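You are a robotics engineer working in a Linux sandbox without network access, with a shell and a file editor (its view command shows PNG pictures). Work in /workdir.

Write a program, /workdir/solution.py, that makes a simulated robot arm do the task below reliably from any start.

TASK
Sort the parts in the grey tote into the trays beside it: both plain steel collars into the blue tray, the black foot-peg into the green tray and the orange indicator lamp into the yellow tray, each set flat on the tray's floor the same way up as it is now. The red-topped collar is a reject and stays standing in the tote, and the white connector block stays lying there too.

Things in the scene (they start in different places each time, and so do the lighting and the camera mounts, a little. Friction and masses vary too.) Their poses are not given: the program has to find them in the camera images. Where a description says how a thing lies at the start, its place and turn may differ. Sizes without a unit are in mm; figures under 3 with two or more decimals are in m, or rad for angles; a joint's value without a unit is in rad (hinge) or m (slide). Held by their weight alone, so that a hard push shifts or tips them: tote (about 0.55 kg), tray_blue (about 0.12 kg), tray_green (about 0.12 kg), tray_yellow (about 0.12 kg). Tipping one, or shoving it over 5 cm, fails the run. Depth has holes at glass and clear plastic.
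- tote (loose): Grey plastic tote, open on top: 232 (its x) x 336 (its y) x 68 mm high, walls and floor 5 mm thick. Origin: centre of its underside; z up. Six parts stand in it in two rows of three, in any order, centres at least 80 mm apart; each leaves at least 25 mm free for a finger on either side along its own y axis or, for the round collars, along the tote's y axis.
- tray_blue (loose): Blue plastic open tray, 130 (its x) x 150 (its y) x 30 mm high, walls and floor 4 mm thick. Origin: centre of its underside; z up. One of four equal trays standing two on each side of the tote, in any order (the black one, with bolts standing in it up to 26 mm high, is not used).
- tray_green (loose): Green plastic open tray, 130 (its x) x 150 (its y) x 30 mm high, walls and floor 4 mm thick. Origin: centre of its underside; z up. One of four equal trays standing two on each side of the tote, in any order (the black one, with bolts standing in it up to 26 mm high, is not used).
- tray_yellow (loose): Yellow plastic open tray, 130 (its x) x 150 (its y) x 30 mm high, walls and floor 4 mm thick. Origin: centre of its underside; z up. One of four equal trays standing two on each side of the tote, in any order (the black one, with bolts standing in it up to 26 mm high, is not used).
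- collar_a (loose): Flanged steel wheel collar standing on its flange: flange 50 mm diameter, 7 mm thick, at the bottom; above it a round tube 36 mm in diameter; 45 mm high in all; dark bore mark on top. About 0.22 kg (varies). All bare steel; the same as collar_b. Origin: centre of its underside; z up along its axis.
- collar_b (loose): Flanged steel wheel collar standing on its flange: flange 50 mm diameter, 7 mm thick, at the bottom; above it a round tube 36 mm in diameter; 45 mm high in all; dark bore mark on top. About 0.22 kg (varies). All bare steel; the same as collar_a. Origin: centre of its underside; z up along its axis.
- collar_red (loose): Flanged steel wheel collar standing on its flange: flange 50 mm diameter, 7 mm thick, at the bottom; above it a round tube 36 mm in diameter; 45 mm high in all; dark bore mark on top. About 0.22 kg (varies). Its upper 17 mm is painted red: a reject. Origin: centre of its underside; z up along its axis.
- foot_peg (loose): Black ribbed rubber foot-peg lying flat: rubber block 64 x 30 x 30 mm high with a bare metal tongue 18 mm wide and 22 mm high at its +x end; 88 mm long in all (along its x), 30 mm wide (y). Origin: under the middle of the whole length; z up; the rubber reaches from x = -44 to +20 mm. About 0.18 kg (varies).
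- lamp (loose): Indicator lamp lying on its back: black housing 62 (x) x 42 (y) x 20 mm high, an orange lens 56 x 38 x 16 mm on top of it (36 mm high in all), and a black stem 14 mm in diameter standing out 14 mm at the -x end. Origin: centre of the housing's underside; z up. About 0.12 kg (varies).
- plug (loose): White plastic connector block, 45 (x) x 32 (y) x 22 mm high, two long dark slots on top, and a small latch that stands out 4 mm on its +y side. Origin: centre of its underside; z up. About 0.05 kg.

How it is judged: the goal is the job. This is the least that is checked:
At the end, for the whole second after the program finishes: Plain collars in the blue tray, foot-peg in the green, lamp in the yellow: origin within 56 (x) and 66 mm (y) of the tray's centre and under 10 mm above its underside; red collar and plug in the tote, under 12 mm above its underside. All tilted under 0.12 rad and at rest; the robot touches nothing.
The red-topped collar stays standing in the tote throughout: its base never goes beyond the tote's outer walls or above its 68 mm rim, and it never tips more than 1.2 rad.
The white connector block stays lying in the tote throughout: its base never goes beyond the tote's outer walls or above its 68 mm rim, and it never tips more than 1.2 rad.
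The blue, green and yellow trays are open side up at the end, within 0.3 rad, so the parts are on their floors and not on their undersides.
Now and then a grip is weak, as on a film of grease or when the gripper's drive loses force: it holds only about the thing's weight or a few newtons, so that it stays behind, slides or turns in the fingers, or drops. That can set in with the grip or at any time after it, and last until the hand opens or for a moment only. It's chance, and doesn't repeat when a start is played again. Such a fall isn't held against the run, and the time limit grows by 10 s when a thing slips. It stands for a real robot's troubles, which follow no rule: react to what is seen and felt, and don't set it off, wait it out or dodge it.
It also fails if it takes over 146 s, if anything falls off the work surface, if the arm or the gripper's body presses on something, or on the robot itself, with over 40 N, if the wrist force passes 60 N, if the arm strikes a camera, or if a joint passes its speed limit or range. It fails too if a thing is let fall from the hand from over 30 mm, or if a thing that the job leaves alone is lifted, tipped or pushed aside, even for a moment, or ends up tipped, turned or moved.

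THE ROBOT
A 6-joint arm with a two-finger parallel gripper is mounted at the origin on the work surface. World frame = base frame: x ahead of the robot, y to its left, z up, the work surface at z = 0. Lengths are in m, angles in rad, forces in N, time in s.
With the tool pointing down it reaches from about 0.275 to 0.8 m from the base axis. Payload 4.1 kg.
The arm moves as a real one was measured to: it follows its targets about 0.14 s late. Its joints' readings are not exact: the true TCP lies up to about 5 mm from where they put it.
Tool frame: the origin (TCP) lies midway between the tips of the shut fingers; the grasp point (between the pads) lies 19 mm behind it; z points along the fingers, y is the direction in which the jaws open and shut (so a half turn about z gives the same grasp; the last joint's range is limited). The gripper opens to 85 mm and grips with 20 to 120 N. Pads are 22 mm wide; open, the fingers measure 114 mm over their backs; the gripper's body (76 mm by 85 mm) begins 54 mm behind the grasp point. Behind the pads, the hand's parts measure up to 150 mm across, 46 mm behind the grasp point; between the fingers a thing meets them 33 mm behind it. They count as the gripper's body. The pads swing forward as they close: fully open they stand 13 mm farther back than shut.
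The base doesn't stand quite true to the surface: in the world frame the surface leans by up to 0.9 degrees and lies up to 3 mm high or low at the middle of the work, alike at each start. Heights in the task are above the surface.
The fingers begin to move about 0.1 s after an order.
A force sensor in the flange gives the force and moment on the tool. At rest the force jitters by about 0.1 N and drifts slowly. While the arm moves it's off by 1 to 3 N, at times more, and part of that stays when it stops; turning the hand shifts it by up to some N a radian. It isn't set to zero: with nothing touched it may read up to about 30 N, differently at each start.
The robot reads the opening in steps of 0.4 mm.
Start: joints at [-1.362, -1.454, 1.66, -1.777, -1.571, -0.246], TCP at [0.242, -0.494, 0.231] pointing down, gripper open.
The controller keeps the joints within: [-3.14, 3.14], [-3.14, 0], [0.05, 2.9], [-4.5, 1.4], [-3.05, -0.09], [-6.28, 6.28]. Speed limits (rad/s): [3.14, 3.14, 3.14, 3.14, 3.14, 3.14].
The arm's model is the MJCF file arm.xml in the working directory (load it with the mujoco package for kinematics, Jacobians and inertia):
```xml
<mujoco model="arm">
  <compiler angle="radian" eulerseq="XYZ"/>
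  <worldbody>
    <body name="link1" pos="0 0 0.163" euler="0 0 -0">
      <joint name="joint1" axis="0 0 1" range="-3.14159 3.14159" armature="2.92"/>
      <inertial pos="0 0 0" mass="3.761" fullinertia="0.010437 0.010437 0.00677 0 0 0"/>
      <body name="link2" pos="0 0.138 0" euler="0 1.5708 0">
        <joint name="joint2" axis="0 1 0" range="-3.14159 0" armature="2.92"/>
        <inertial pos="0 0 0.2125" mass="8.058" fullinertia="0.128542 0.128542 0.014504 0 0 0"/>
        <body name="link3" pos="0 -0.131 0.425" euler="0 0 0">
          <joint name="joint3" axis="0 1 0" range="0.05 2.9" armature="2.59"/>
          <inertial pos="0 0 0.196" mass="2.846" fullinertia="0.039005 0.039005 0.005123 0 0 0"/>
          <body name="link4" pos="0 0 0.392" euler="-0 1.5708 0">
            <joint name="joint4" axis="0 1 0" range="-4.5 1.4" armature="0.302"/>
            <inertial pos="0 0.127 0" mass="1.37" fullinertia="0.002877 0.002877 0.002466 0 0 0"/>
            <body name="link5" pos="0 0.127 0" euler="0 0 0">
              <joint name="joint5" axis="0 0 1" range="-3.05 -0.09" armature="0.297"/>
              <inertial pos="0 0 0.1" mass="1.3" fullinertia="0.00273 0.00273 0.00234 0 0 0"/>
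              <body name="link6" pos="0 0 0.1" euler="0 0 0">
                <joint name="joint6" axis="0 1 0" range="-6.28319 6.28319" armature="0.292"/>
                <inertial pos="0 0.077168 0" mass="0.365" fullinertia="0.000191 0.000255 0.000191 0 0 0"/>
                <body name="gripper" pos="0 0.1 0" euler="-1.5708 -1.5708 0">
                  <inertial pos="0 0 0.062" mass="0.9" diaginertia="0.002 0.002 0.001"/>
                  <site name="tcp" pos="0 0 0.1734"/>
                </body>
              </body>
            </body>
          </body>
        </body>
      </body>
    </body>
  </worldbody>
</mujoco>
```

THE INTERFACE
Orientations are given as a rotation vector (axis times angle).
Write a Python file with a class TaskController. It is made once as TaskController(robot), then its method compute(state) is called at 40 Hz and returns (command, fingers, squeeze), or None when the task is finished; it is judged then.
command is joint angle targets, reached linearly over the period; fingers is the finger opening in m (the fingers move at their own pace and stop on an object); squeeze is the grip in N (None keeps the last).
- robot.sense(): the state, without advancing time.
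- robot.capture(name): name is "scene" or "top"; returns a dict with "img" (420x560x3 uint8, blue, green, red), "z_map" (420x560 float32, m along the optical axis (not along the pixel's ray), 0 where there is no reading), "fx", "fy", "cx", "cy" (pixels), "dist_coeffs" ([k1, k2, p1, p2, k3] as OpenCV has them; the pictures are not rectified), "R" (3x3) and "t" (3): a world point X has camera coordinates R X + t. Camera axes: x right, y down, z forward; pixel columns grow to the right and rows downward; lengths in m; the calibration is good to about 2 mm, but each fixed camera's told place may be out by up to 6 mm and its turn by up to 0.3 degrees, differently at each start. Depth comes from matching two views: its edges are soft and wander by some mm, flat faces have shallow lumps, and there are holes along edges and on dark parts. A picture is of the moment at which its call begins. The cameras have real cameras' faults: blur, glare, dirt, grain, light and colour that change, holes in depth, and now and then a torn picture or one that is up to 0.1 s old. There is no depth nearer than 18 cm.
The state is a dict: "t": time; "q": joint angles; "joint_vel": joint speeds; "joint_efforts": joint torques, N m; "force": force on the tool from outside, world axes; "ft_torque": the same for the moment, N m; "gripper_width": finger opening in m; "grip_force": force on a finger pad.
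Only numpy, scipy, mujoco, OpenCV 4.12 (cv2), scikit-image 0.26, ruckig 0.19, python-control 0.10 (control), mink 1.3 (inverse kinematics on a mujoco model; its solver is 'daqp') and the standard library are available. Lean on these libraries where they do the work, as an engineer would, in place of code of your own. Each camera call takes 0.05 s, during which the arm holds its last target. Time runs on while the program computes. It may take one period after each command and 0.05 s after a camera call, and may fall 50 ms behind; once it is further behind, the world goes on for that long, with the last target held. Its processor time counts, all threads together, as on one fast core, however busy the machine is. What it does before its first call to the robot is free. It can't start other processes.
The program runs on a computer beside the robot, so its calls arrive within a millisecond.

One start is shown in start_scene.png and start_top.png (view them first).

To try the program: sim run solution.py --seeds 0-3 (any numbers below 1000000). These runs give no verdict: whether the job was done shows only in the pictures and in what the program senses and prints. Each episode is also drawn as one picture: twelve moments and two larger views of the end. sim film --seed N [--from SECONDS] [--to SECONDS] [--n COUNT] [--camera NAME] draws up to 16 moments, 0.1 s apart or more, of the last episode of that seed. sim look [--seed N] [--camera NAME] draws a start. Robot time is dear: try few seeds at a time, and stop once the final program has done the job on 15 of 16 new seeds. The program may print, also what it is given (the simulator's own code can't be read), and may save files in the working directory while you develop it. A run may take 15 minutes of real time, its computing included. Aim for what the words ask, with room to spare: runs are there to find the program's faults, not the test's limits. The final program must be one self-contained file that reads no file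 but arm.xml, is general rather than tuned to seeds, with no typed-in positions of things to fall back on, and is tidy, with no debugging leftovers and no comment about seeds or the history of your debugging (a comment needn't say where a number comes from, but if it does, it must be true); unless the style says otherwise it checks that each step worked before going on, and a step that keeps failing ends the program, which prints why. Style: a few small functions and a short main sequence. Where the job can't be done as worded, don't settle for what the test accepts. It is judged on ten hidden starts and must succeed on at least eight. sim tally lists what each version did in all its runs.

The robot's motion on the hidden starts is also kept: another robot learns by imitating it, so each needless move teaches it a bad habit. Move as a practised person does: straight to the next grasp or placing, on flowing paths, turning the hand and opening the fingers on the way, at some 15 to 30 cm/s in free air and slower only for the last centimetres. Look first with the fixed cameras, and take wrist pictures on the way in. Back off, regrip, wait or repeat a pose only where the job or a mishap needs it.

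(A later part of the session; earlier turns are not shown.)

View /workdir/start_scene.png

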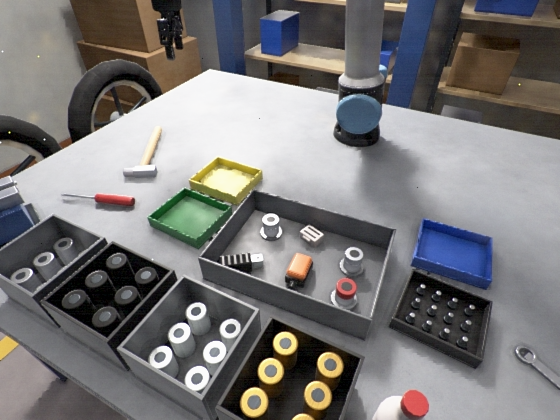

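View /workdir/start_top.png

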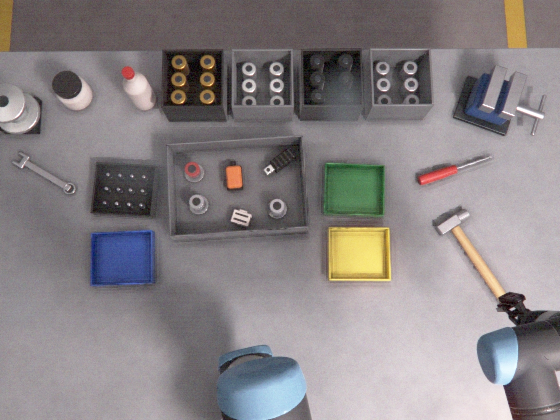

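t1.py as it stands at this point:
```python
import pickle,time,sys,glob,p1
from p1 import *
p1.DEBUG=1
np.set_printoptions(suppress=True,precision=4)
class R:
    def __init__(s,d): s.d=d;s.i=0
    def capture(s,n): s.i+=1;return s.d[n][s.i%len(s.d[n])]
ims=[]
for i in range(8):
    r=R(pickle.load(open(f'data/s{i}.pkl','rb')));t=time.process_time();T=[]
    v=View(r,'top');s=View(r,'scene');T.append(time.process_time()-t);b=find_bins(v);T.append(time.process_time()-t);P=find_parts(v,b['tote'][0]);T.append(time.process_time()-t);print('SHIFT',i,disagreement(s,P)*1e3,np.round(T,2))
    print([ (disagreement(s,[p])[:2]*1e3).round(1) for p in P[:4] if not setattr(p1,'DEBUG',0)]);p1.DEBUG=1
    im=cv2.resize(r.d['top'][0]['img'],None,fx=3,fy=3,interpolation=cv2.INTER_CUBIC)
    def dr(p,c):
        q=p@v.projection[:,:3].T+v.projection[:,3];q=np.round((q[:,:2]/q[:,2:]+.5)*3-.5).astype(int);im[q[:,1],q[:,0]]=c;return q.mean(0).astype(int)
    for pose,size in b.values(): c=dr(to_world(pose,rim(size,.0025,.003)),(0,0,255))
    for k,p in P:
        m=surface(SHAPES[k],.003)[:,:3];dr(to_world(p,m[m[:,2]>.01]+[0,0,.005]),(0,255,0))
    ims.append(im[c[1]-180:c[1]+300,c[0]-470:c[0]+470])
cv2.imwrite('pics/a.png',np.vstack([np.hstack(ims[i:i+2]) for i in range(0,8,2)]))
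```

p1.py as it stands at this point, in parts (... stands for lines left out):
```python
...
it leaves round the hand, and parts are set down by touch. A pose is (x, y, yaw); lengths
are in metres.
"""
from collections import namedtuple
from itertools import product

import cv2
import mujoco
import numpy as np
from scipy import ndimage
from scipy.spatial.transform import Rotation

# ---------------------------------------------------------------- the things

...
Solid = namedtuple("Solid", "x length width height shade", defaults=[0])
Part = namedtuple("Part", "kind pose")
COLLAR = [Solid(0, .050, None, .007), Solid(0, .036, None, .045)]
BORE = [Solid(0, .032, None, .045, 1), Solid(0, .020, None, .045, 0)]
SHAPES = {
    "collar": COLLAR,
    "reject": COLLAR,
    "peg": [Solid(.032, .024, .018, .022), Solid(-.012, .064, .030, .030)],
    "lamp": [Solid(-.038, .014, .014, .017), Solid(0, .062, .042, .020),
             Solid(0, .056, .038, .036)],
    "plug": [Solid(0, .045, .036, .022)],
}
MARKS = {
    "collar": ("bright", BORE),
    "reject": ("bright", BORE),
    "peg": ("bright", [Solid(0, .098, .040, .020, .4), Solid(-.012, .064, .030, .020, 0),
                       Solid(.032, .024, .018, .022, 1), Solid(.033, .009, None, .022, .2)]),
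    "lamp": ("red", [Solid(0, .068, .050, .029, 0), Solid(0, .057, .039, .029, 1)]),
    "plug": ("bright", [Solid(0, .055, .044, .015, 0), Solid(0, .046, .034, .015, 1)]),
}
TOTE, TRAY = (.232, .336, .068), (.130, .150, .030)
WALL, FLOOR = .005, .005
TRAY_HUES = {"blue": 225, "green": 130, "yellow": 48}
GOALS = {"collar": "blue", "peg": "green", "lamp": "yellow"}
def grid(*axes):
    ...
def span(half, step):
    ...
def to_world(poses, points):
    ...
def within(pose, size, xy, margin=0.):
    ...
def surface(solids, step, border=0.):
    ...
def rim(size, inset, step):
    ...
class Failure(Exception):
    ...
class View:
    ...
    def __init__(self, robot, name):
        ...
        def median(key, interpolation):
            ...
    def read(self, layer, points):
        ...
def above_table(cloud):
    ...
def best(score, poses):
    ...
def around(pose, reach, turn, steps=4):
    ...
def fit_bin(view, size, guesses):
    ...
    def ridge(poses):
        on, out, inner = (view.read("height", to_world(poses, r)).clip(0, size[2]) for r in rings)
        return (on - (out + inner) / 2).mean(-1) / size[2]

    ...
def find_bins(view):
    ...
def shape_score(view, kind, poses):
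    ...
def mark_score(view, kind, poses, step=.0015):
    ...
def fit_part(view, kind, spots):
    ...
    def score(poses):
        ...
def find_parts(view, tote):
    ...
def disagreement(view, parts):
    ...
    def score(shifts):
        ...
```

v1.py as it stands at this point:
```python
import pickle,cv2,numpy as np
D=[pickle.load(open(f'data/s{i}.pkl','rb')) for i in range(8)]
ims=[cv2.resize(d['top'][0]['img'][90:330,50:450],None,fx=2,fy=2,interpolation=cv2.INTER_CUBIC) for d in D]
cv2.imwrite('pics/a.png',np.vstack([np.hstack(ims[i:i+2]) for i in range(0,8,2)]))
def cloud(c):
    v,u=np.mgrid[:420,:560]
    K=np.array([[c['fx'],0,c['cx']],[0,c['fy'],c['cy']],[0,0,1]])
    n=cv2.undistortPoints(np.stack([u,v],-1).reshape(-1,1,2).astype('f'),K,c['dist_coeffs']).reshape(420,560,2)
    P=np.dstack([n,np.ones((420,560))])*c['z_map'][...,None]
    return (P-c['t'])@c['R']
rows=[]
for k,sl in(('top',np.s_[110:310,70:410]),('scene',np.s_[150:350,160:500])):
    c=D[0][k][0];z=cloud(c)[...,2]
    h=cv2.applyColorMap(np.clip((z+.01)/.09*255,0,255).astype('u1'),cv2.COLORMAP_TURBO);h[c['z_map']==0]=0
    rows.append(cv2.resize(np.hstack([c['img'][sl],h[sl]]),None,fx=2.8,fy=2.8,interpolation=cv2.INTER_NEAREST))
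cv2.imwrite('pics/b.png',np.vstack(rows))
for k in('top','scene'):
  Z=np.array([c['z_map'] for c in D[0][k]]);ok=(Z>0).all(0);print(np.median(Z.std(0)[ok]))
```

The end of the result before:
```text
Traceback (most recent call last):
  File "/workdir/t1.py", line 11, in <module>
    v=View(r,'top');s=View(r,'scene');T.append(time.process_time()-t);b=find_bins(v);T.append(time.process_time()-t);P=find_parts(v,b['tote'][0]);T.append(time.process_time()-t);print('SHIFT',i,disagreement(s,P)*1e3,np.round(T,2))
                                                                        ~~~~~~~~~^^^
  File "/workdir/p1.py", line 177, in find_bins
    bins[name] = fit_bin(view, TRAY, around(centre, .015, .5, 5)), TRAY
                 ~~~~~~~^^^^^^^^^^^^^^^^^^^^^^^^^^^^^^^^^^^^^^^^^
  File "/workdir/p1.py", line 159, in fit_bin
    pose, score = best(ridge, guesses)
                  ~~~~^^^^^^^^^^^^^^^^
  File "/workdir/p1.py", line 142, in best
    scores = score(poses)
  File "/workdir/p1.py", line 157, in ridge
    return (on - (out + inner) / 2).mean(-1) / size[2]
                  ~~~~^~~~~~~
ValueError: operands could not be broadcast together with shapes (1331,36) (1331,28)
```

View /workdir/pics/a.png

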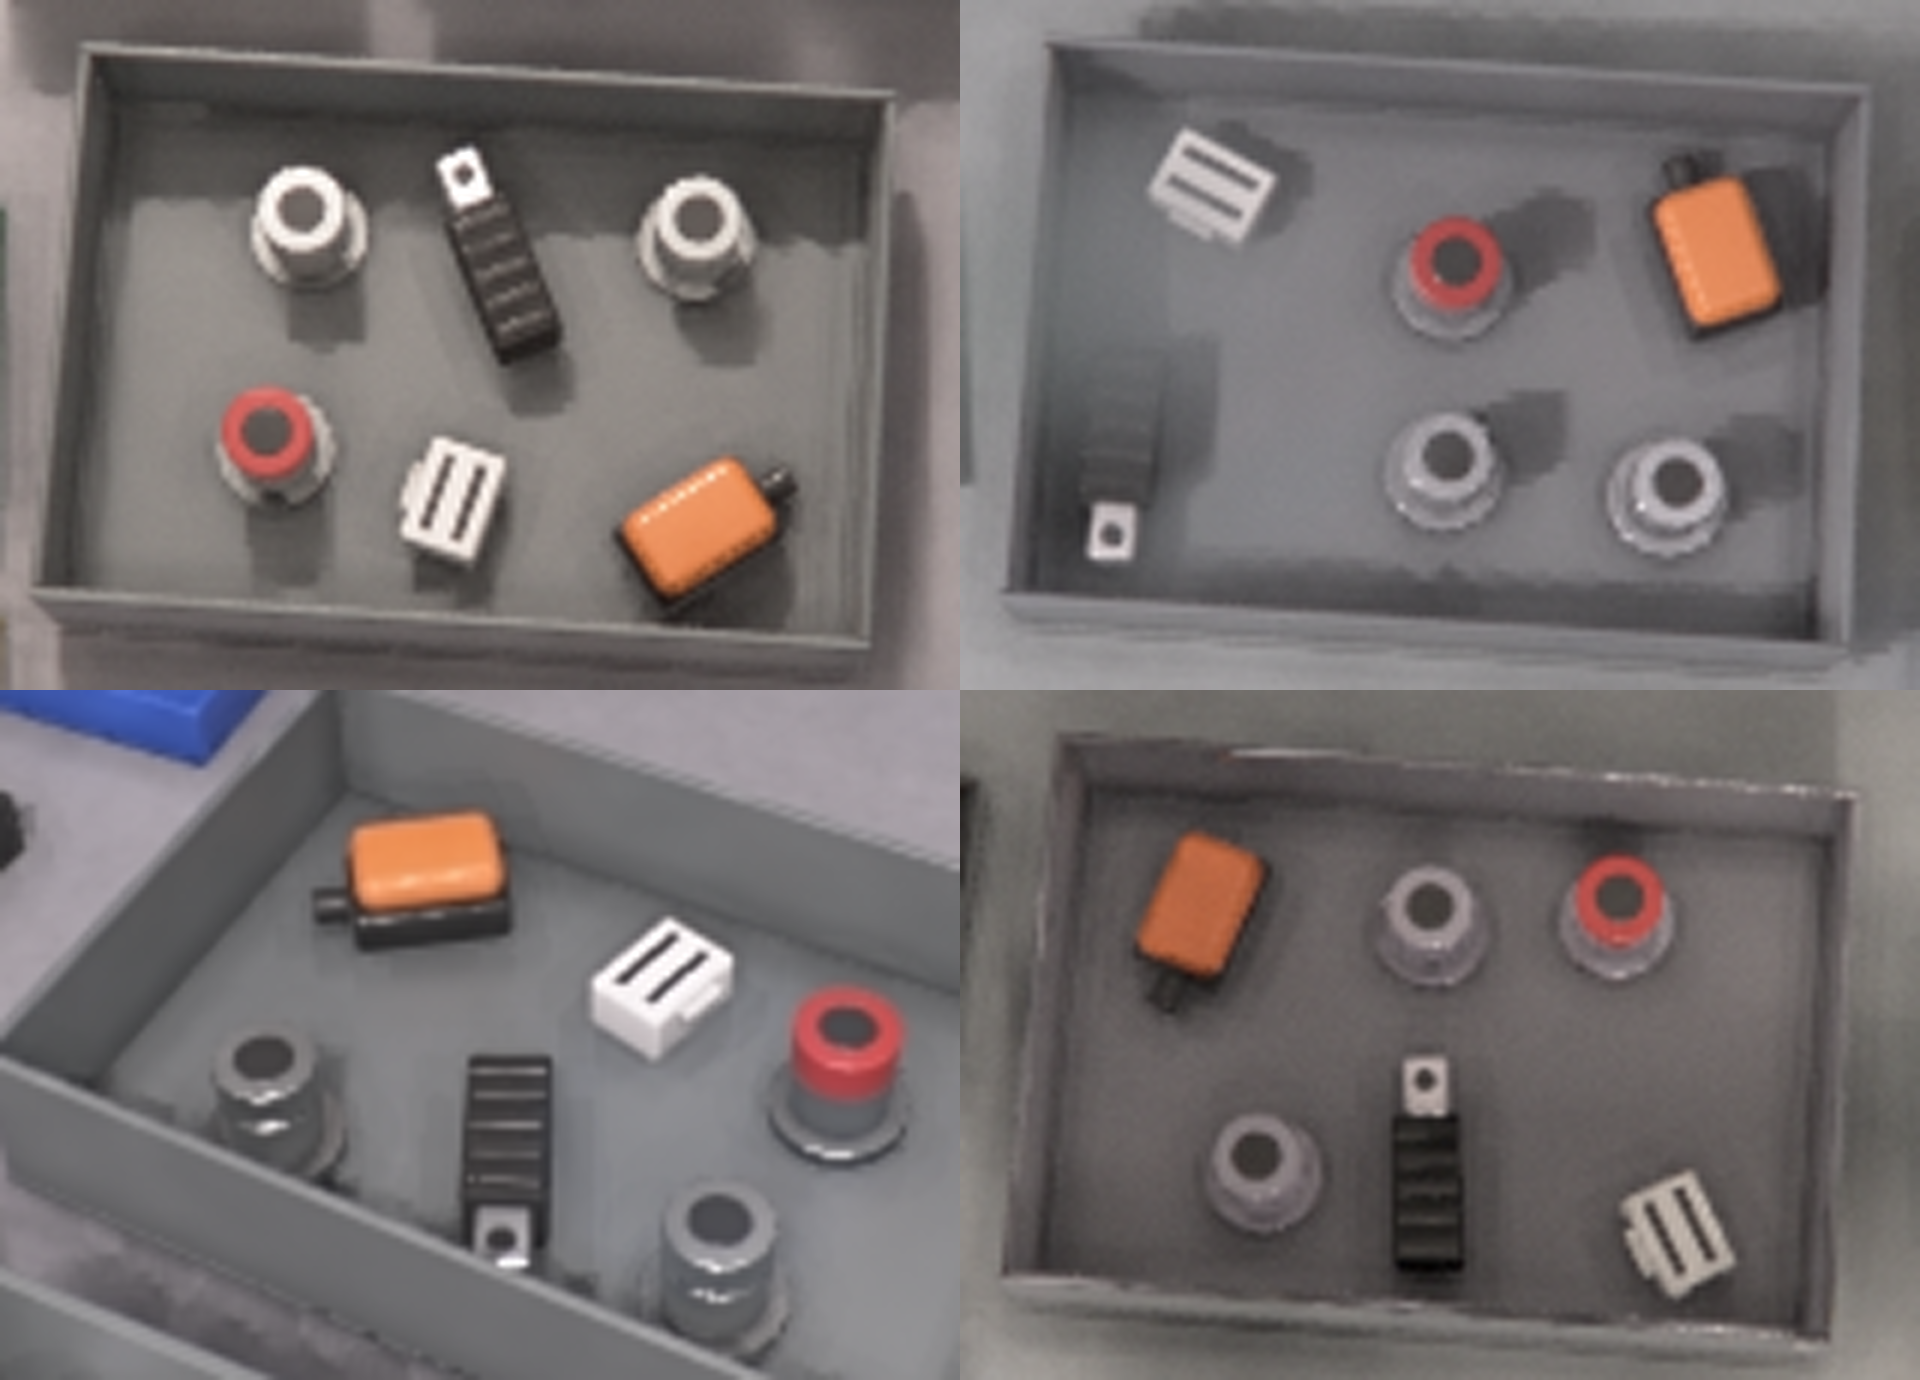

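```bash
cd /workdir; python3 - <<'E'
s=open('p1.py').read()
s=s.replace('''.clip(0, size[2]) for r in rings)
        return (on - (out + inner) / 2).mean(-1) / size[2]''','''.clip(0, size[2]).mean(-1)
                          for r in rings)
        return (on - (out + inner) / 2) / size[2]''')
open('p1.py','w').write(s)
E
OPENBLAS_NUM_THREADS=1 python3 t1.py
```

View /workdir/pics/a.png

```text
bin [ 0.365 -0.357  0.015] 0.29
bin [0.5405 0.2155 0.075 ] 0.26
bin [ 0.5375 -0.3585  0.01  ] 0.34
bin [ 0.5313 -0.0768 -0.08  ] 0.37
lamp [ 0.5771 -0.1926  3.4158] [0.72] [0.85]
reject [ 0.5708 -0.084   0.    ] [0.79] [0.87]
collar [ 0.4909 -0.0797  0.    ] [0.66] [0.87]
collar [ 0.4793 -0.1716  0.    ] [0.68] [0.88]
peg [0.4954 0.0522 3.0216] [0.66] [0.58]
plug [0.6098 0.0155 1.0425] [0.54] [0.68]
scene score 2.8490328719134204
SHIFT 0 [-12.75  -5.25   0.  ] [0.07 0.15 0.26]
[array([-6. , -1.5]), array([-12. ,  -4.5]), array([-13.5,  -6. ]), array([-13.5,  -6. ])]
bin [ 0.5998 -0.1922  0.03  ] 0.28
bin [ 0.424   0.3767 -0.015 ] 0.32
bin [ 0.4213 -0.1972  0.015 ] 0.29
bin [0.592  0.0973 0.06  ] 0.33
lamp [ 0.6462 -0.0037  0.4883] [0.77] [0.87]
reject [0.6508 0.1926 0.    ] [0.77] [0.86]
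collar [0.6266 0.0999 0.    ] [0.76] [0.88]
collar [ 0.5533 -0.0003  0.    ] [0.75] [0.88]
peg [0.5378 0.1999 0.13  ] [0.47] [0.64]
plug [0.5383 0.086  2.1491] [0.5] [0.64]
scene score 3.2749673313746817
SHIFT 1 [12.   -9.75  0.  ] [0.06 0.14 0.25]
[array([15.8, -7.5]), array([12.8, -9.8]), array([12. , -9.8]), array([ 11.3, -10.5])]
bin [ 0.372   0.2235 -0.03  ] 0.28
bin [ 0.377  -0.3592 -0.005 ] 0.31
bin [ 0.5468  0.2163 -0.02  ] 0.29
bin [ 0.5211 -0.0777 -0.055 ] 0.44
lamp [ 0.5546 -0.0562  5.0065] [0.74] [0.86]
reject [ 0.4963 -0.1797  0.    ] [0.78] [0.87]
collar [ 0.4764 -0.0687  0.    ] [0.76] [0.87]
collar [0.4792 0.0145 0.    ] [0.79] [0.87]
peg [0.5816 0.0304 5.959 ] [0.65] [0.67]
plug [ 0.5795 -0.1984  2.5533] [0.37] [0.67]
scene score 2.7789534958059185
SHIFT 2 [-4.5   6.75  0.  ] [0.06 0.12 0.23]
[array([ 3.7, 12. ]), array([-4.5,  8.2]), array([-4.5,  6.7]), array([-4.5,  6. ])]
bin [ 0.6348  0.3005 -0.04  ] 0.31
bin [ 0.636  -0.2692  0.05  ] 0.28
bin [ 0.4498 -0.272  -0.02  ] 0.32
bin [0.5916 0.0052 0.01  ] 0.36
lamp [ 0.5432 -0.0014  6.069 ] [0.71] [0.82]
reject [0.6381 0.1038 0.    ] [0.78] [0.87]
collar [ 0.5396 -0.088   0.    ] [0.69] [0.86]
collar [ 0.6235 -0.0615  0.    ] [0.62] [0.86]
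peg [0.5635 0.092  2.1191] [0.51] [0.72]
plug [0.6479 0.0193 0.15  ] [0.17] [0.66]
scene score 2.925024373180284
SHIFT 3 [1.5 6.  0. ] [0.06 0.13 0.25]
[array([10.5,  9.8]), array([2.2, 5.2]), array([0. , 5.2]), array([1.5, 6. ])]
bin [ 0.3668  0.284  -0.01  ] 0.28
bin [ 0.529  -0.2885  0.02  ] 0.3
bin [ 0.369  -0.2907 -0.03  ] 0.27
bin [ 0.5404  0.0027 -0.055 ] 0.35
lamp [0.6032 0.1025 5.869 ] [0.79] [0.87]
reject [ 0.6047 -0.072   0.    ] [0.69] [0.88]
collar [0.4954 0.0763 0.    ] [0.69] [0.85]
collar [0.5994 0.0065 0.    ] [0.69] [0.87]
peg [0.4974 0.0067 0.03  ] [0.6] [0.8]
plug [ 0.4669 -0.0975  0.4483] [0.58] [0.6]
scene score 2.4976366352582957
SHIFT 4 [-3.75 -4.5   0.  ] [0.06 0.13 0.24]
[array([ 1.5, -0.7]), array([-3. , -5.2]), array([-7.5, -5.2]), array([-3. , -4.5])]
bin [ 0.571  0.309 -0.045] 0.36
bin [ 0.4028 -0.27   -0.06  ] 0.29
bin [ 0.392   0.3055 -0.045 ] 0.35
bin [ 0.5695  0.0225 -0.035 ] 0.36
lamp [0.5099 0.1304 4.1041] [0.73] [0.87]
reject [ 0.5273 -0.0682  0.    ] [0.7] [0.87]
collar [ 0.6262 -0.054   0.    ] [0.77] [0.88]
collar [0.5523 0.0534 0.    ] [0.71] [0.85]
peg [0.6342 0.1326 5.869 ] [0.64] [0.64]
plug [0.6288 0.0199 0.2942] [0.64] [0.65]
scene score 2.9610341334456565
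SHIFT 5 [ 2.25 -3.    0.  ] [0.06 0.13 0.25]
[array([ 7.5, -2.2]), array([ 0. , -4.5]), array([ 3., -3.]), array([ 2.2, -3. ])]
bin [ 0.5533  0.2733 -0.015 ] 0.31
bin [ 0.3713 -0.3112  0.03  ] 0.28
bin [ 0.5663 -0.2992 -0.06  ] 0.3
bin [ 0.5343 -0.0243 -0.01  ] 0.41
lamp [0.5899 0.0456 4.9165] [0.71] [0.86]
reject [ 0.5819 -0.0611  0.    ] [0.72] [0.85]
collar [0.4938 0.0908 0.    ] [0.71] [0.89]
collar [ 0.4902 -0.1261  0.    ] [0.73] [0.88]
peg [ 0.5816 -0.1346 -0.09  ] [0.71] [0.78]
plug [ 0.5061 -0.025   0.8925] [0.5] [0.67]
scene score 2.971089375093917
SHIFT 6 [4.5  0.75 0.  ] [0.06 0.12 0.24]
[array([9., 3.]), array([4.5, 0.7]), array([3.7, 0. ]), array([3.7, 0. ])]
bin [ 0.3998 -0.2662  0.03  ] 0.32
bin [0.5748 0.306  0.035 ] 0.37
bin [ 0.4035  0.2983 -0.01  ] 0.29
bin [ 0.5718  0.035  -0.035 ] 0.34
lamp [ 0.5084 -0.0615  2.2091] [0.78] [0.82]
reject [0.54   0.1163 0.    ] [0.75] [0.86]
collar [ 0.6339 -0.0588  0.    ] [0.72] [0.88]
collar [0.6335 0.1054 0.    ] [0.68] [0.88]
peg [0.626  0.0261 0.4542] [0.63] [0.63]
plug [0.519  0.0405 2.8374] [0.62] [0.66]
scene score 3.0522247521269175
SHIFT 7 [-6.   4.5  0. ] [0.06 0.12 0.24]
[array([-13.5,   0. ]), array([-6. ,  3.7]), array([-6.7,  4.5]), array([-5.2,  3.7])]
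```

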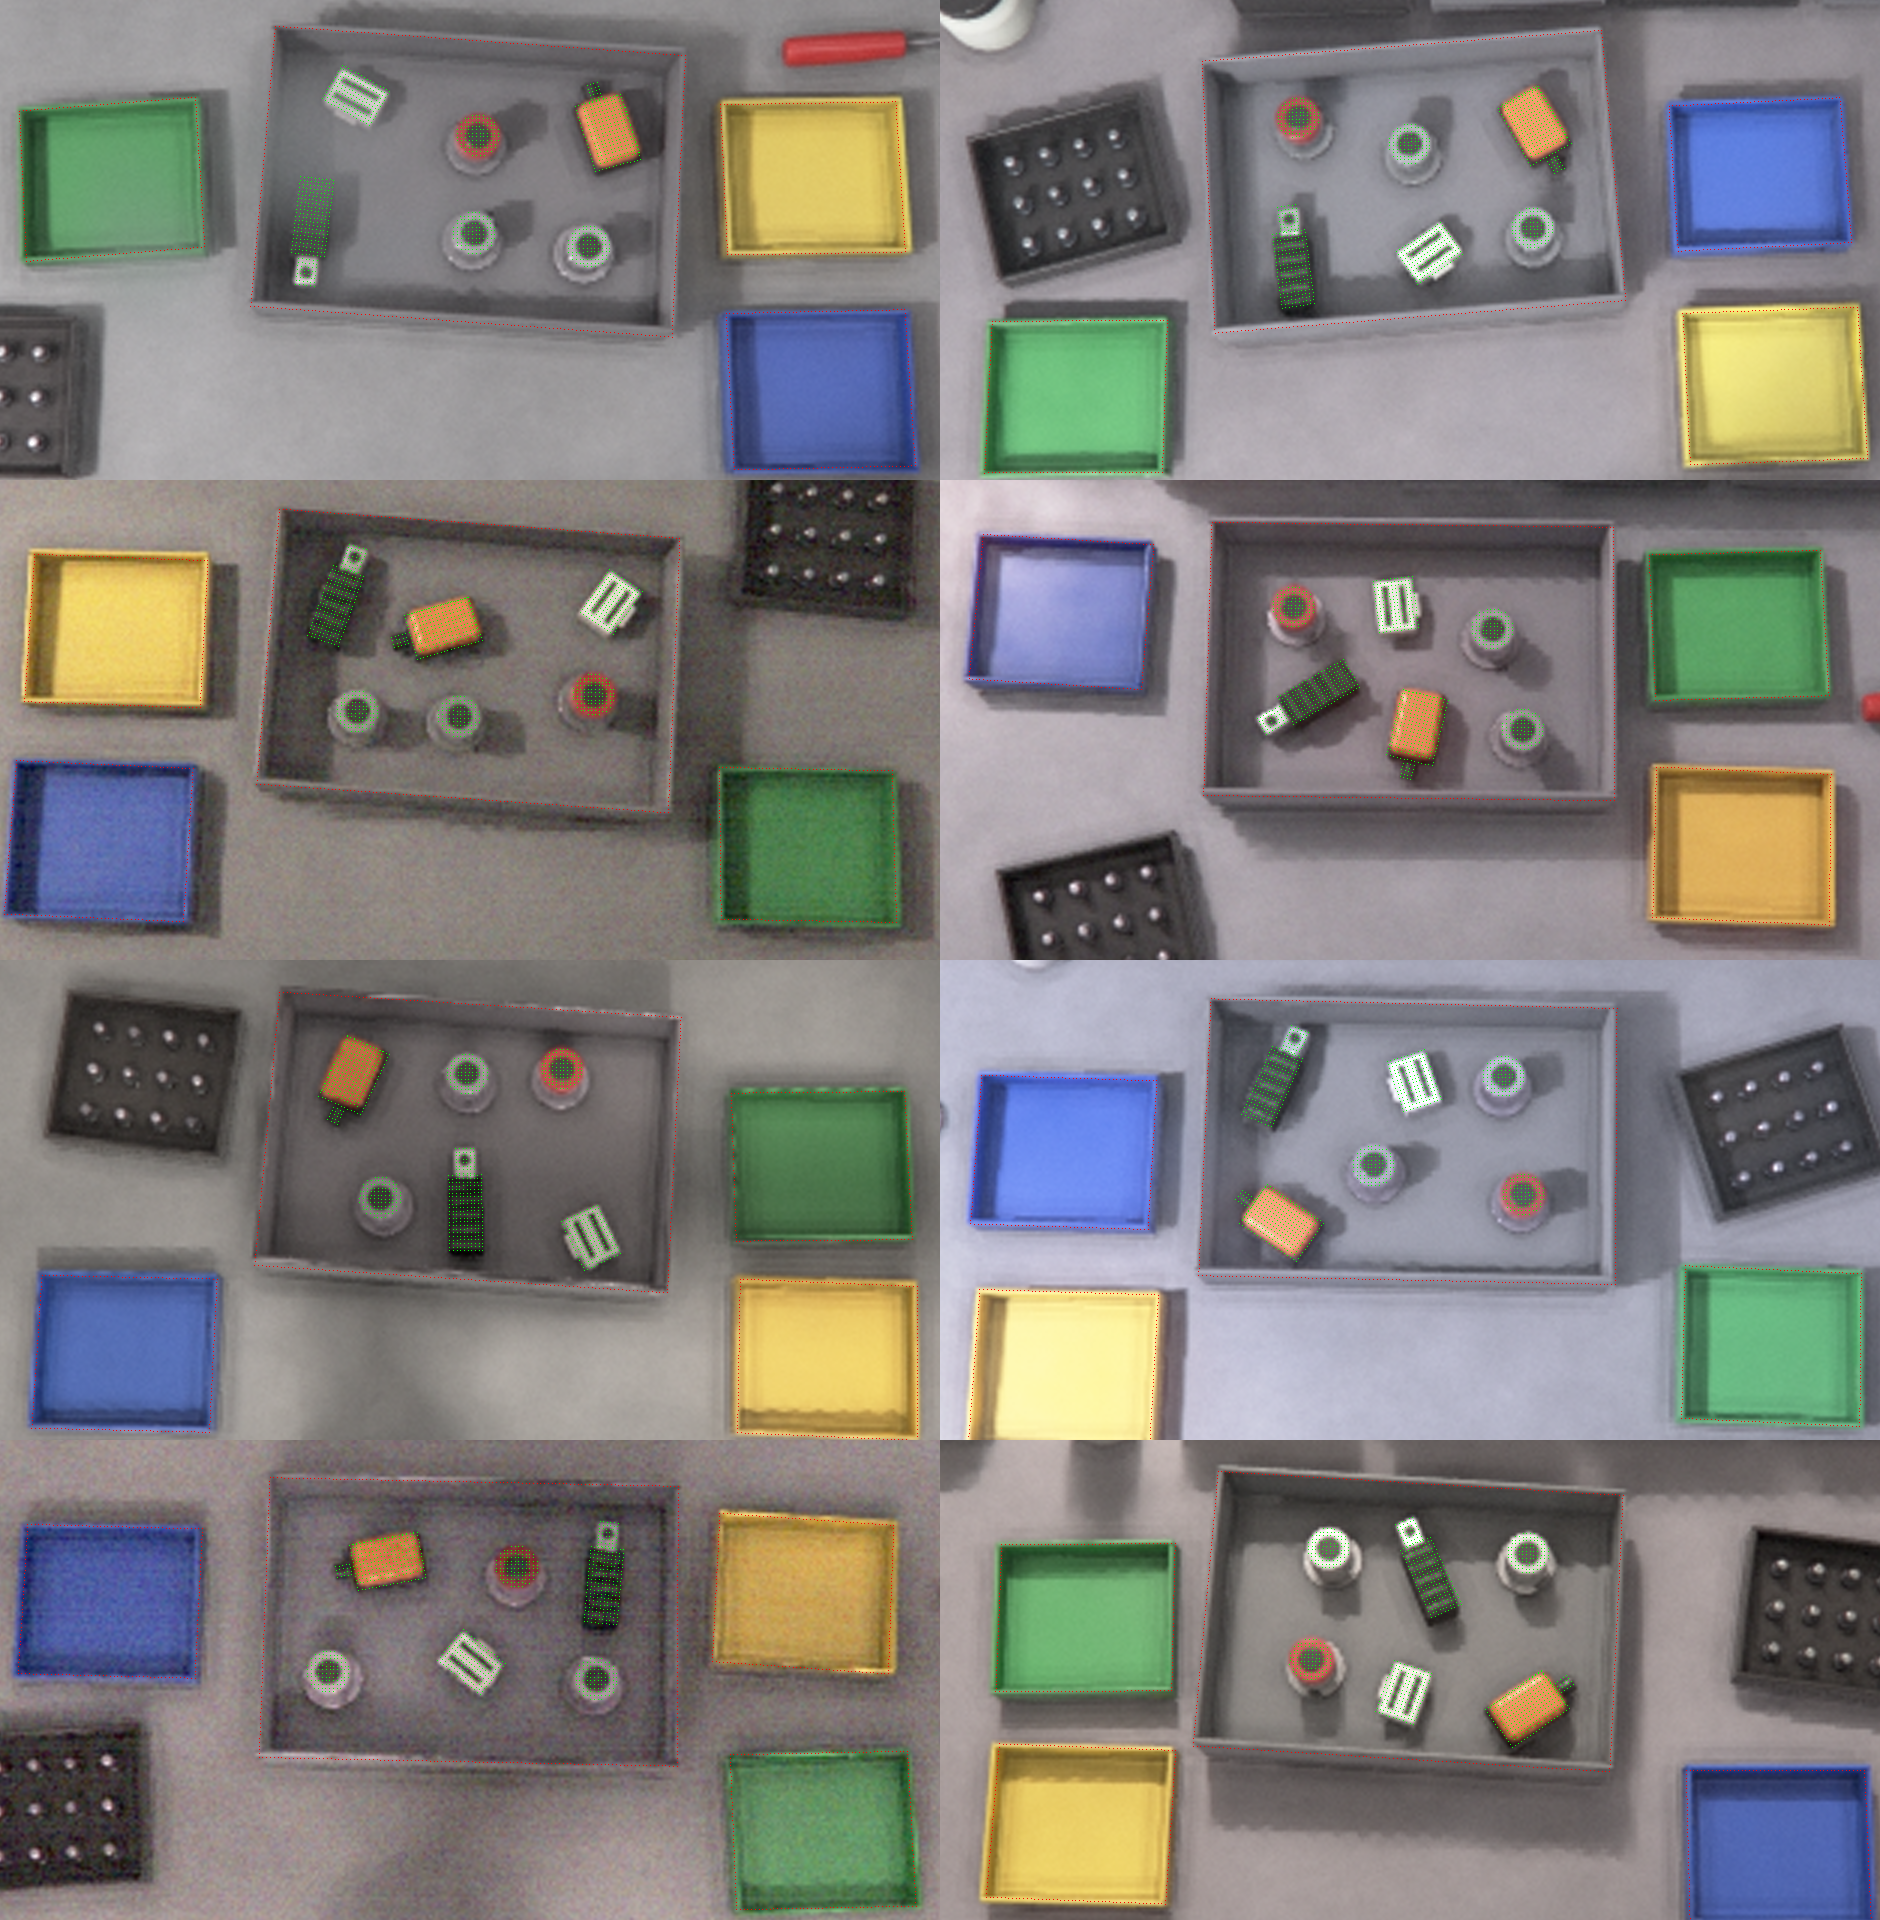

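```bash
cd /workdir; sed -i 's/^import mujoco/import mink\nimport mujoco/' p1.py; cat > p2.py <<'E'


# ---------------------------------------------------------------- moving

PERIOD = .025
FAST, SLOW, CREEP = .28, .07, .015


def orientation(hand):
    """The tool's axes for a hand pose (x, y, z, yaw, pitch, roll, opening)."""
    return Rotation.from_euler("ZYX", hand[3:6] + [0, 0, np.pi]).as_matrix()


def raised(hand, dz):
    return hand + np.eye(7)[2] * dz


class Arm:
    """Follows paths of hand poses. Its generators yield one command each period."""

    def __init__(self):
        self.kinematics = mink.Configuration(mujoco.MjModel.from_xml_path("arm.xml"))
        self.task = mink.FrameTask("tcp", "site", position_cost=1., orientation_cost=1.)
        self.state = self.hand = None

    def sense(self, state):
        self.state = state
        if self.hand is None:
            self.kinematics.update(state["q"])
            tcp = self.kinematics.get_transform_frame_to_world("tcp", "site")
            yaw = tcp.rotation().compute_yaw_radians()
            self.hand = np.r_[tcp.translation(), yaw, 0, 0, .085]

    def command(self, hand):
        self.hand = hand
        self.task.set_target(mink.SE3.from_rotation_and_translation(
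            mink.SO3.from_matrix(orientation(hand)), hand[:3]))
        for _ in range(2):
            step = mink.solve_ik(self.kinematics, [self.task], 1., "daqp", damping=1e-8)
            self.kinematics.integrate_inplace(step, 1.)
        return self.kinematics.q, hand[6], 50
E
cat p1.py p2.py > probe.py; cat >> probe.py <<'E'
DEBUG=0
import pickle
class TaskController:
    def __init__(s,r): s.r=r;s.a=Arm();s.g=s.run();s.log=[];s.k=mink.Configuration(s.a.kinematics.model)
    def tcp(s):
        s.k.update(s.a.state['q']);return s.k.get_transform_frame_to_world('tcp','site').translation().copy()
    def compute(s,st):
        s.a.sense(st);s.log.append(np.r_[st['t'],s.a.hand,s.tcp(),st['force'],st['gripper_width'],st['grip_force']])
        c=next(s.g,None)
        if c is None: np.save('data/probe.npy',s.log)
        return c
    def go(s,h,v=.2):
        h0=s.a.hand;h=np.array(h,float);n=int(max(np.linalg.norm((h-h0)[:3])/v,abs(h-h0)[3]/1.,.4)*40)
        for u in np.linspace(0,1,n): yield s.a.command(h0+(h-h0)*u*u*(3-2*u))
        for _ in range(10): yield s.a.command(h)
    def touch(s,d,dist,v=.012):
        d=np.r_[d,0,0,0,0];F=[]
        for i in range(int(dist/v*40)):
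            yield s.a.command(s.a.hand+d*v/40);F.append(s.a.state['force']@d[:3])
            if i>8 and F[-1]-F[-7]<-2.0:
                p=s.tcp();yield s.a.command(s.a.hand-d*.003);return p
    def run(s):
        v=View(s.r,'top');b=find_bins(v);T=b['tote'][0];P=find_parts(v,T);sh=disagreement(View(s.r,'scene'),P[1:])/2
        T=T+sh;w=to_world(T,[[-.116,0,0]])[0].astype(float);n=np.array([np.cos(T[2]),np.sin(T[2]),0]);yaw=T[2]+np.pi/2
        yaw+=np.pi*round((s.a.hand[3]-yaw)/np.pi);print(s.a.hand,yaw)
        H=lambda d,z,o=.05:np.r_[(w-n*d)[:2],z,yaw,0,0,o]
        yield from s.go(H(.026,.11));yield from s.go(H(.026,.075))
        p=yield from s.touch([0,0,-1],.03);print('rim',p,s.a.state['gripper_width']);z0=p[2]
        yield from s.go(H(.026,.085));yield from s.go(H(.06,.085))
        for bb in(.005,.012,.018,.024,.030,.036,.042,.048,.056,.005):
            d=.045+bb*.5
            yield from s.go(H(.075,s.a.hand[2]));yield from s.go(H(d,z0-bb))
            p=yield from s.touch(n,.03,.008);print(bb,None if p is None else round(((w-p)@n-s.a.state['gripper_width']/2)*1e3,1))
        yield from s.go(H(.07,.11))
        for part,dy in((P[2],0),(P[3],np.pi/2)):
            c=part.pose+sh;h=np.r_[c[:2],.11,yaw+dy,0,0,.07]
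            yield from s.go(h);h[2]=.022;yield from s.go(h,.1)
            for i in range(40): h=h.copy();h[6]=max(0,h[6]-(.0015 if dy else 1));yield s.a.command(h)
            yield from s.go(raised(h,.03));yield from s.go(raised(h,.008));print((yield from s.touch([0,0,-1],.02,.02)))
            h=s.a.hand.copy();h[6]=.07;yield from s.go(h);h[2]=.11;yield from s.go(h)
        yield from s.go([.3,-.45,.2,yaw,0,0,.08]);v=View(s.r,'top');b2=find_bins(v);print(b2['tote'][0]-b['tote'][0]);print(P,find_parts(v,T))
E
sim run probe.py --seeds 7; cat > pl.py <<'E'
import numpy as np,matplotlib;matplotlib.use('Agg');import matplotlib.pyplot as p
L=np.load('data/probe.npy');f,a=p.subplots(4,figsize=(18,14));a[0].plot(L[:,0],L[:,11:14]-L[0,11:14]);m=L[:,0]>L[-1,0]-19;L=L[m]
a[1].plot(L[:,0],L[:,11:14]-L[0,11:14]);a[1].set_ylim(-6,14);a[2].plot(L[:,0],L[:,[3,10,7,14]]);a[3].plot(L[:,0],L[:,15]);[x.grid() for x in a];p.tight_layout();p.savefig('pics/b.png')
E
python3 pl.py
```

```text
seed 7: ran (68.38 s, 0.36 s of it while the program computed)
  peaks (forces smoothed over 0.04 s; joint_speed as a share of its limit): {'wrist_N': 12.29, 'joint_speed': 0.4}
  printed:
    [ 0.24160655 -0.49408449  0.23130253 -1.11598433  0.          0.
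      0.085     ] -1.6057963267948965
    rim [0.42650452 0.04187191 0.06217539] 0.050048
    0.005 3.0
    0.012 9.5
    0.018 9.4
    0.024 9.3
    0.03 9.1
    0.036 None
    0.042 16.5
    0.048 25.7
    0.056 27.5
    0.005 0.4
    [ 0.63084901 -0.05634748  0.02237719]
    [0.6299637  0.10728563 0.02227652]
    [ 0.003125 -0.001875 -0.005   ]
    [Part(kind='lamp', pose=array([ 0.50901953, -0.06138386,  2.12911486])), Part(kind='reject', pose=array([0.54008338, 0.11588092, 0.        ])), Part(kind='collar', pose=array([ 0.63398032, -0.05864912,  0.        ])), Part(kind='collar', pose=array([0.63317347, 0.10502879, 0.        ])), Part(kind='peg', pose=array([0.62608657, 0.02573092, 0.46415927])), Part(kind='plug', pose=array([0.51916346, 0.04060241, 2.82743339]))] [Part(kind='lamp', pose=array([ 0.51196383, -0.06230697,  2.21911486])), Part(kind='reject', pose=array([0.54302775, 0.11595779, 0.        ])), Part(kind='collar', pose=array([0.63661777, 0.10510567, 0.        ])), Part(kind='collar', pose=array([ 0.63492463, -0.05857224,  0.        ])), Part(kind='peg', pose=array([0.62929907, 0.02460327, 0.48831853])), Part(kind='plug', pose=array([0.52237595, 0.04047477, 2.83743339]))]
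seed 7 drawn, picture: /workdir/pics/film_9_7.png
1 run
```

View /workdir/pics/b.png

View /workdir/pics/film_9_7.png

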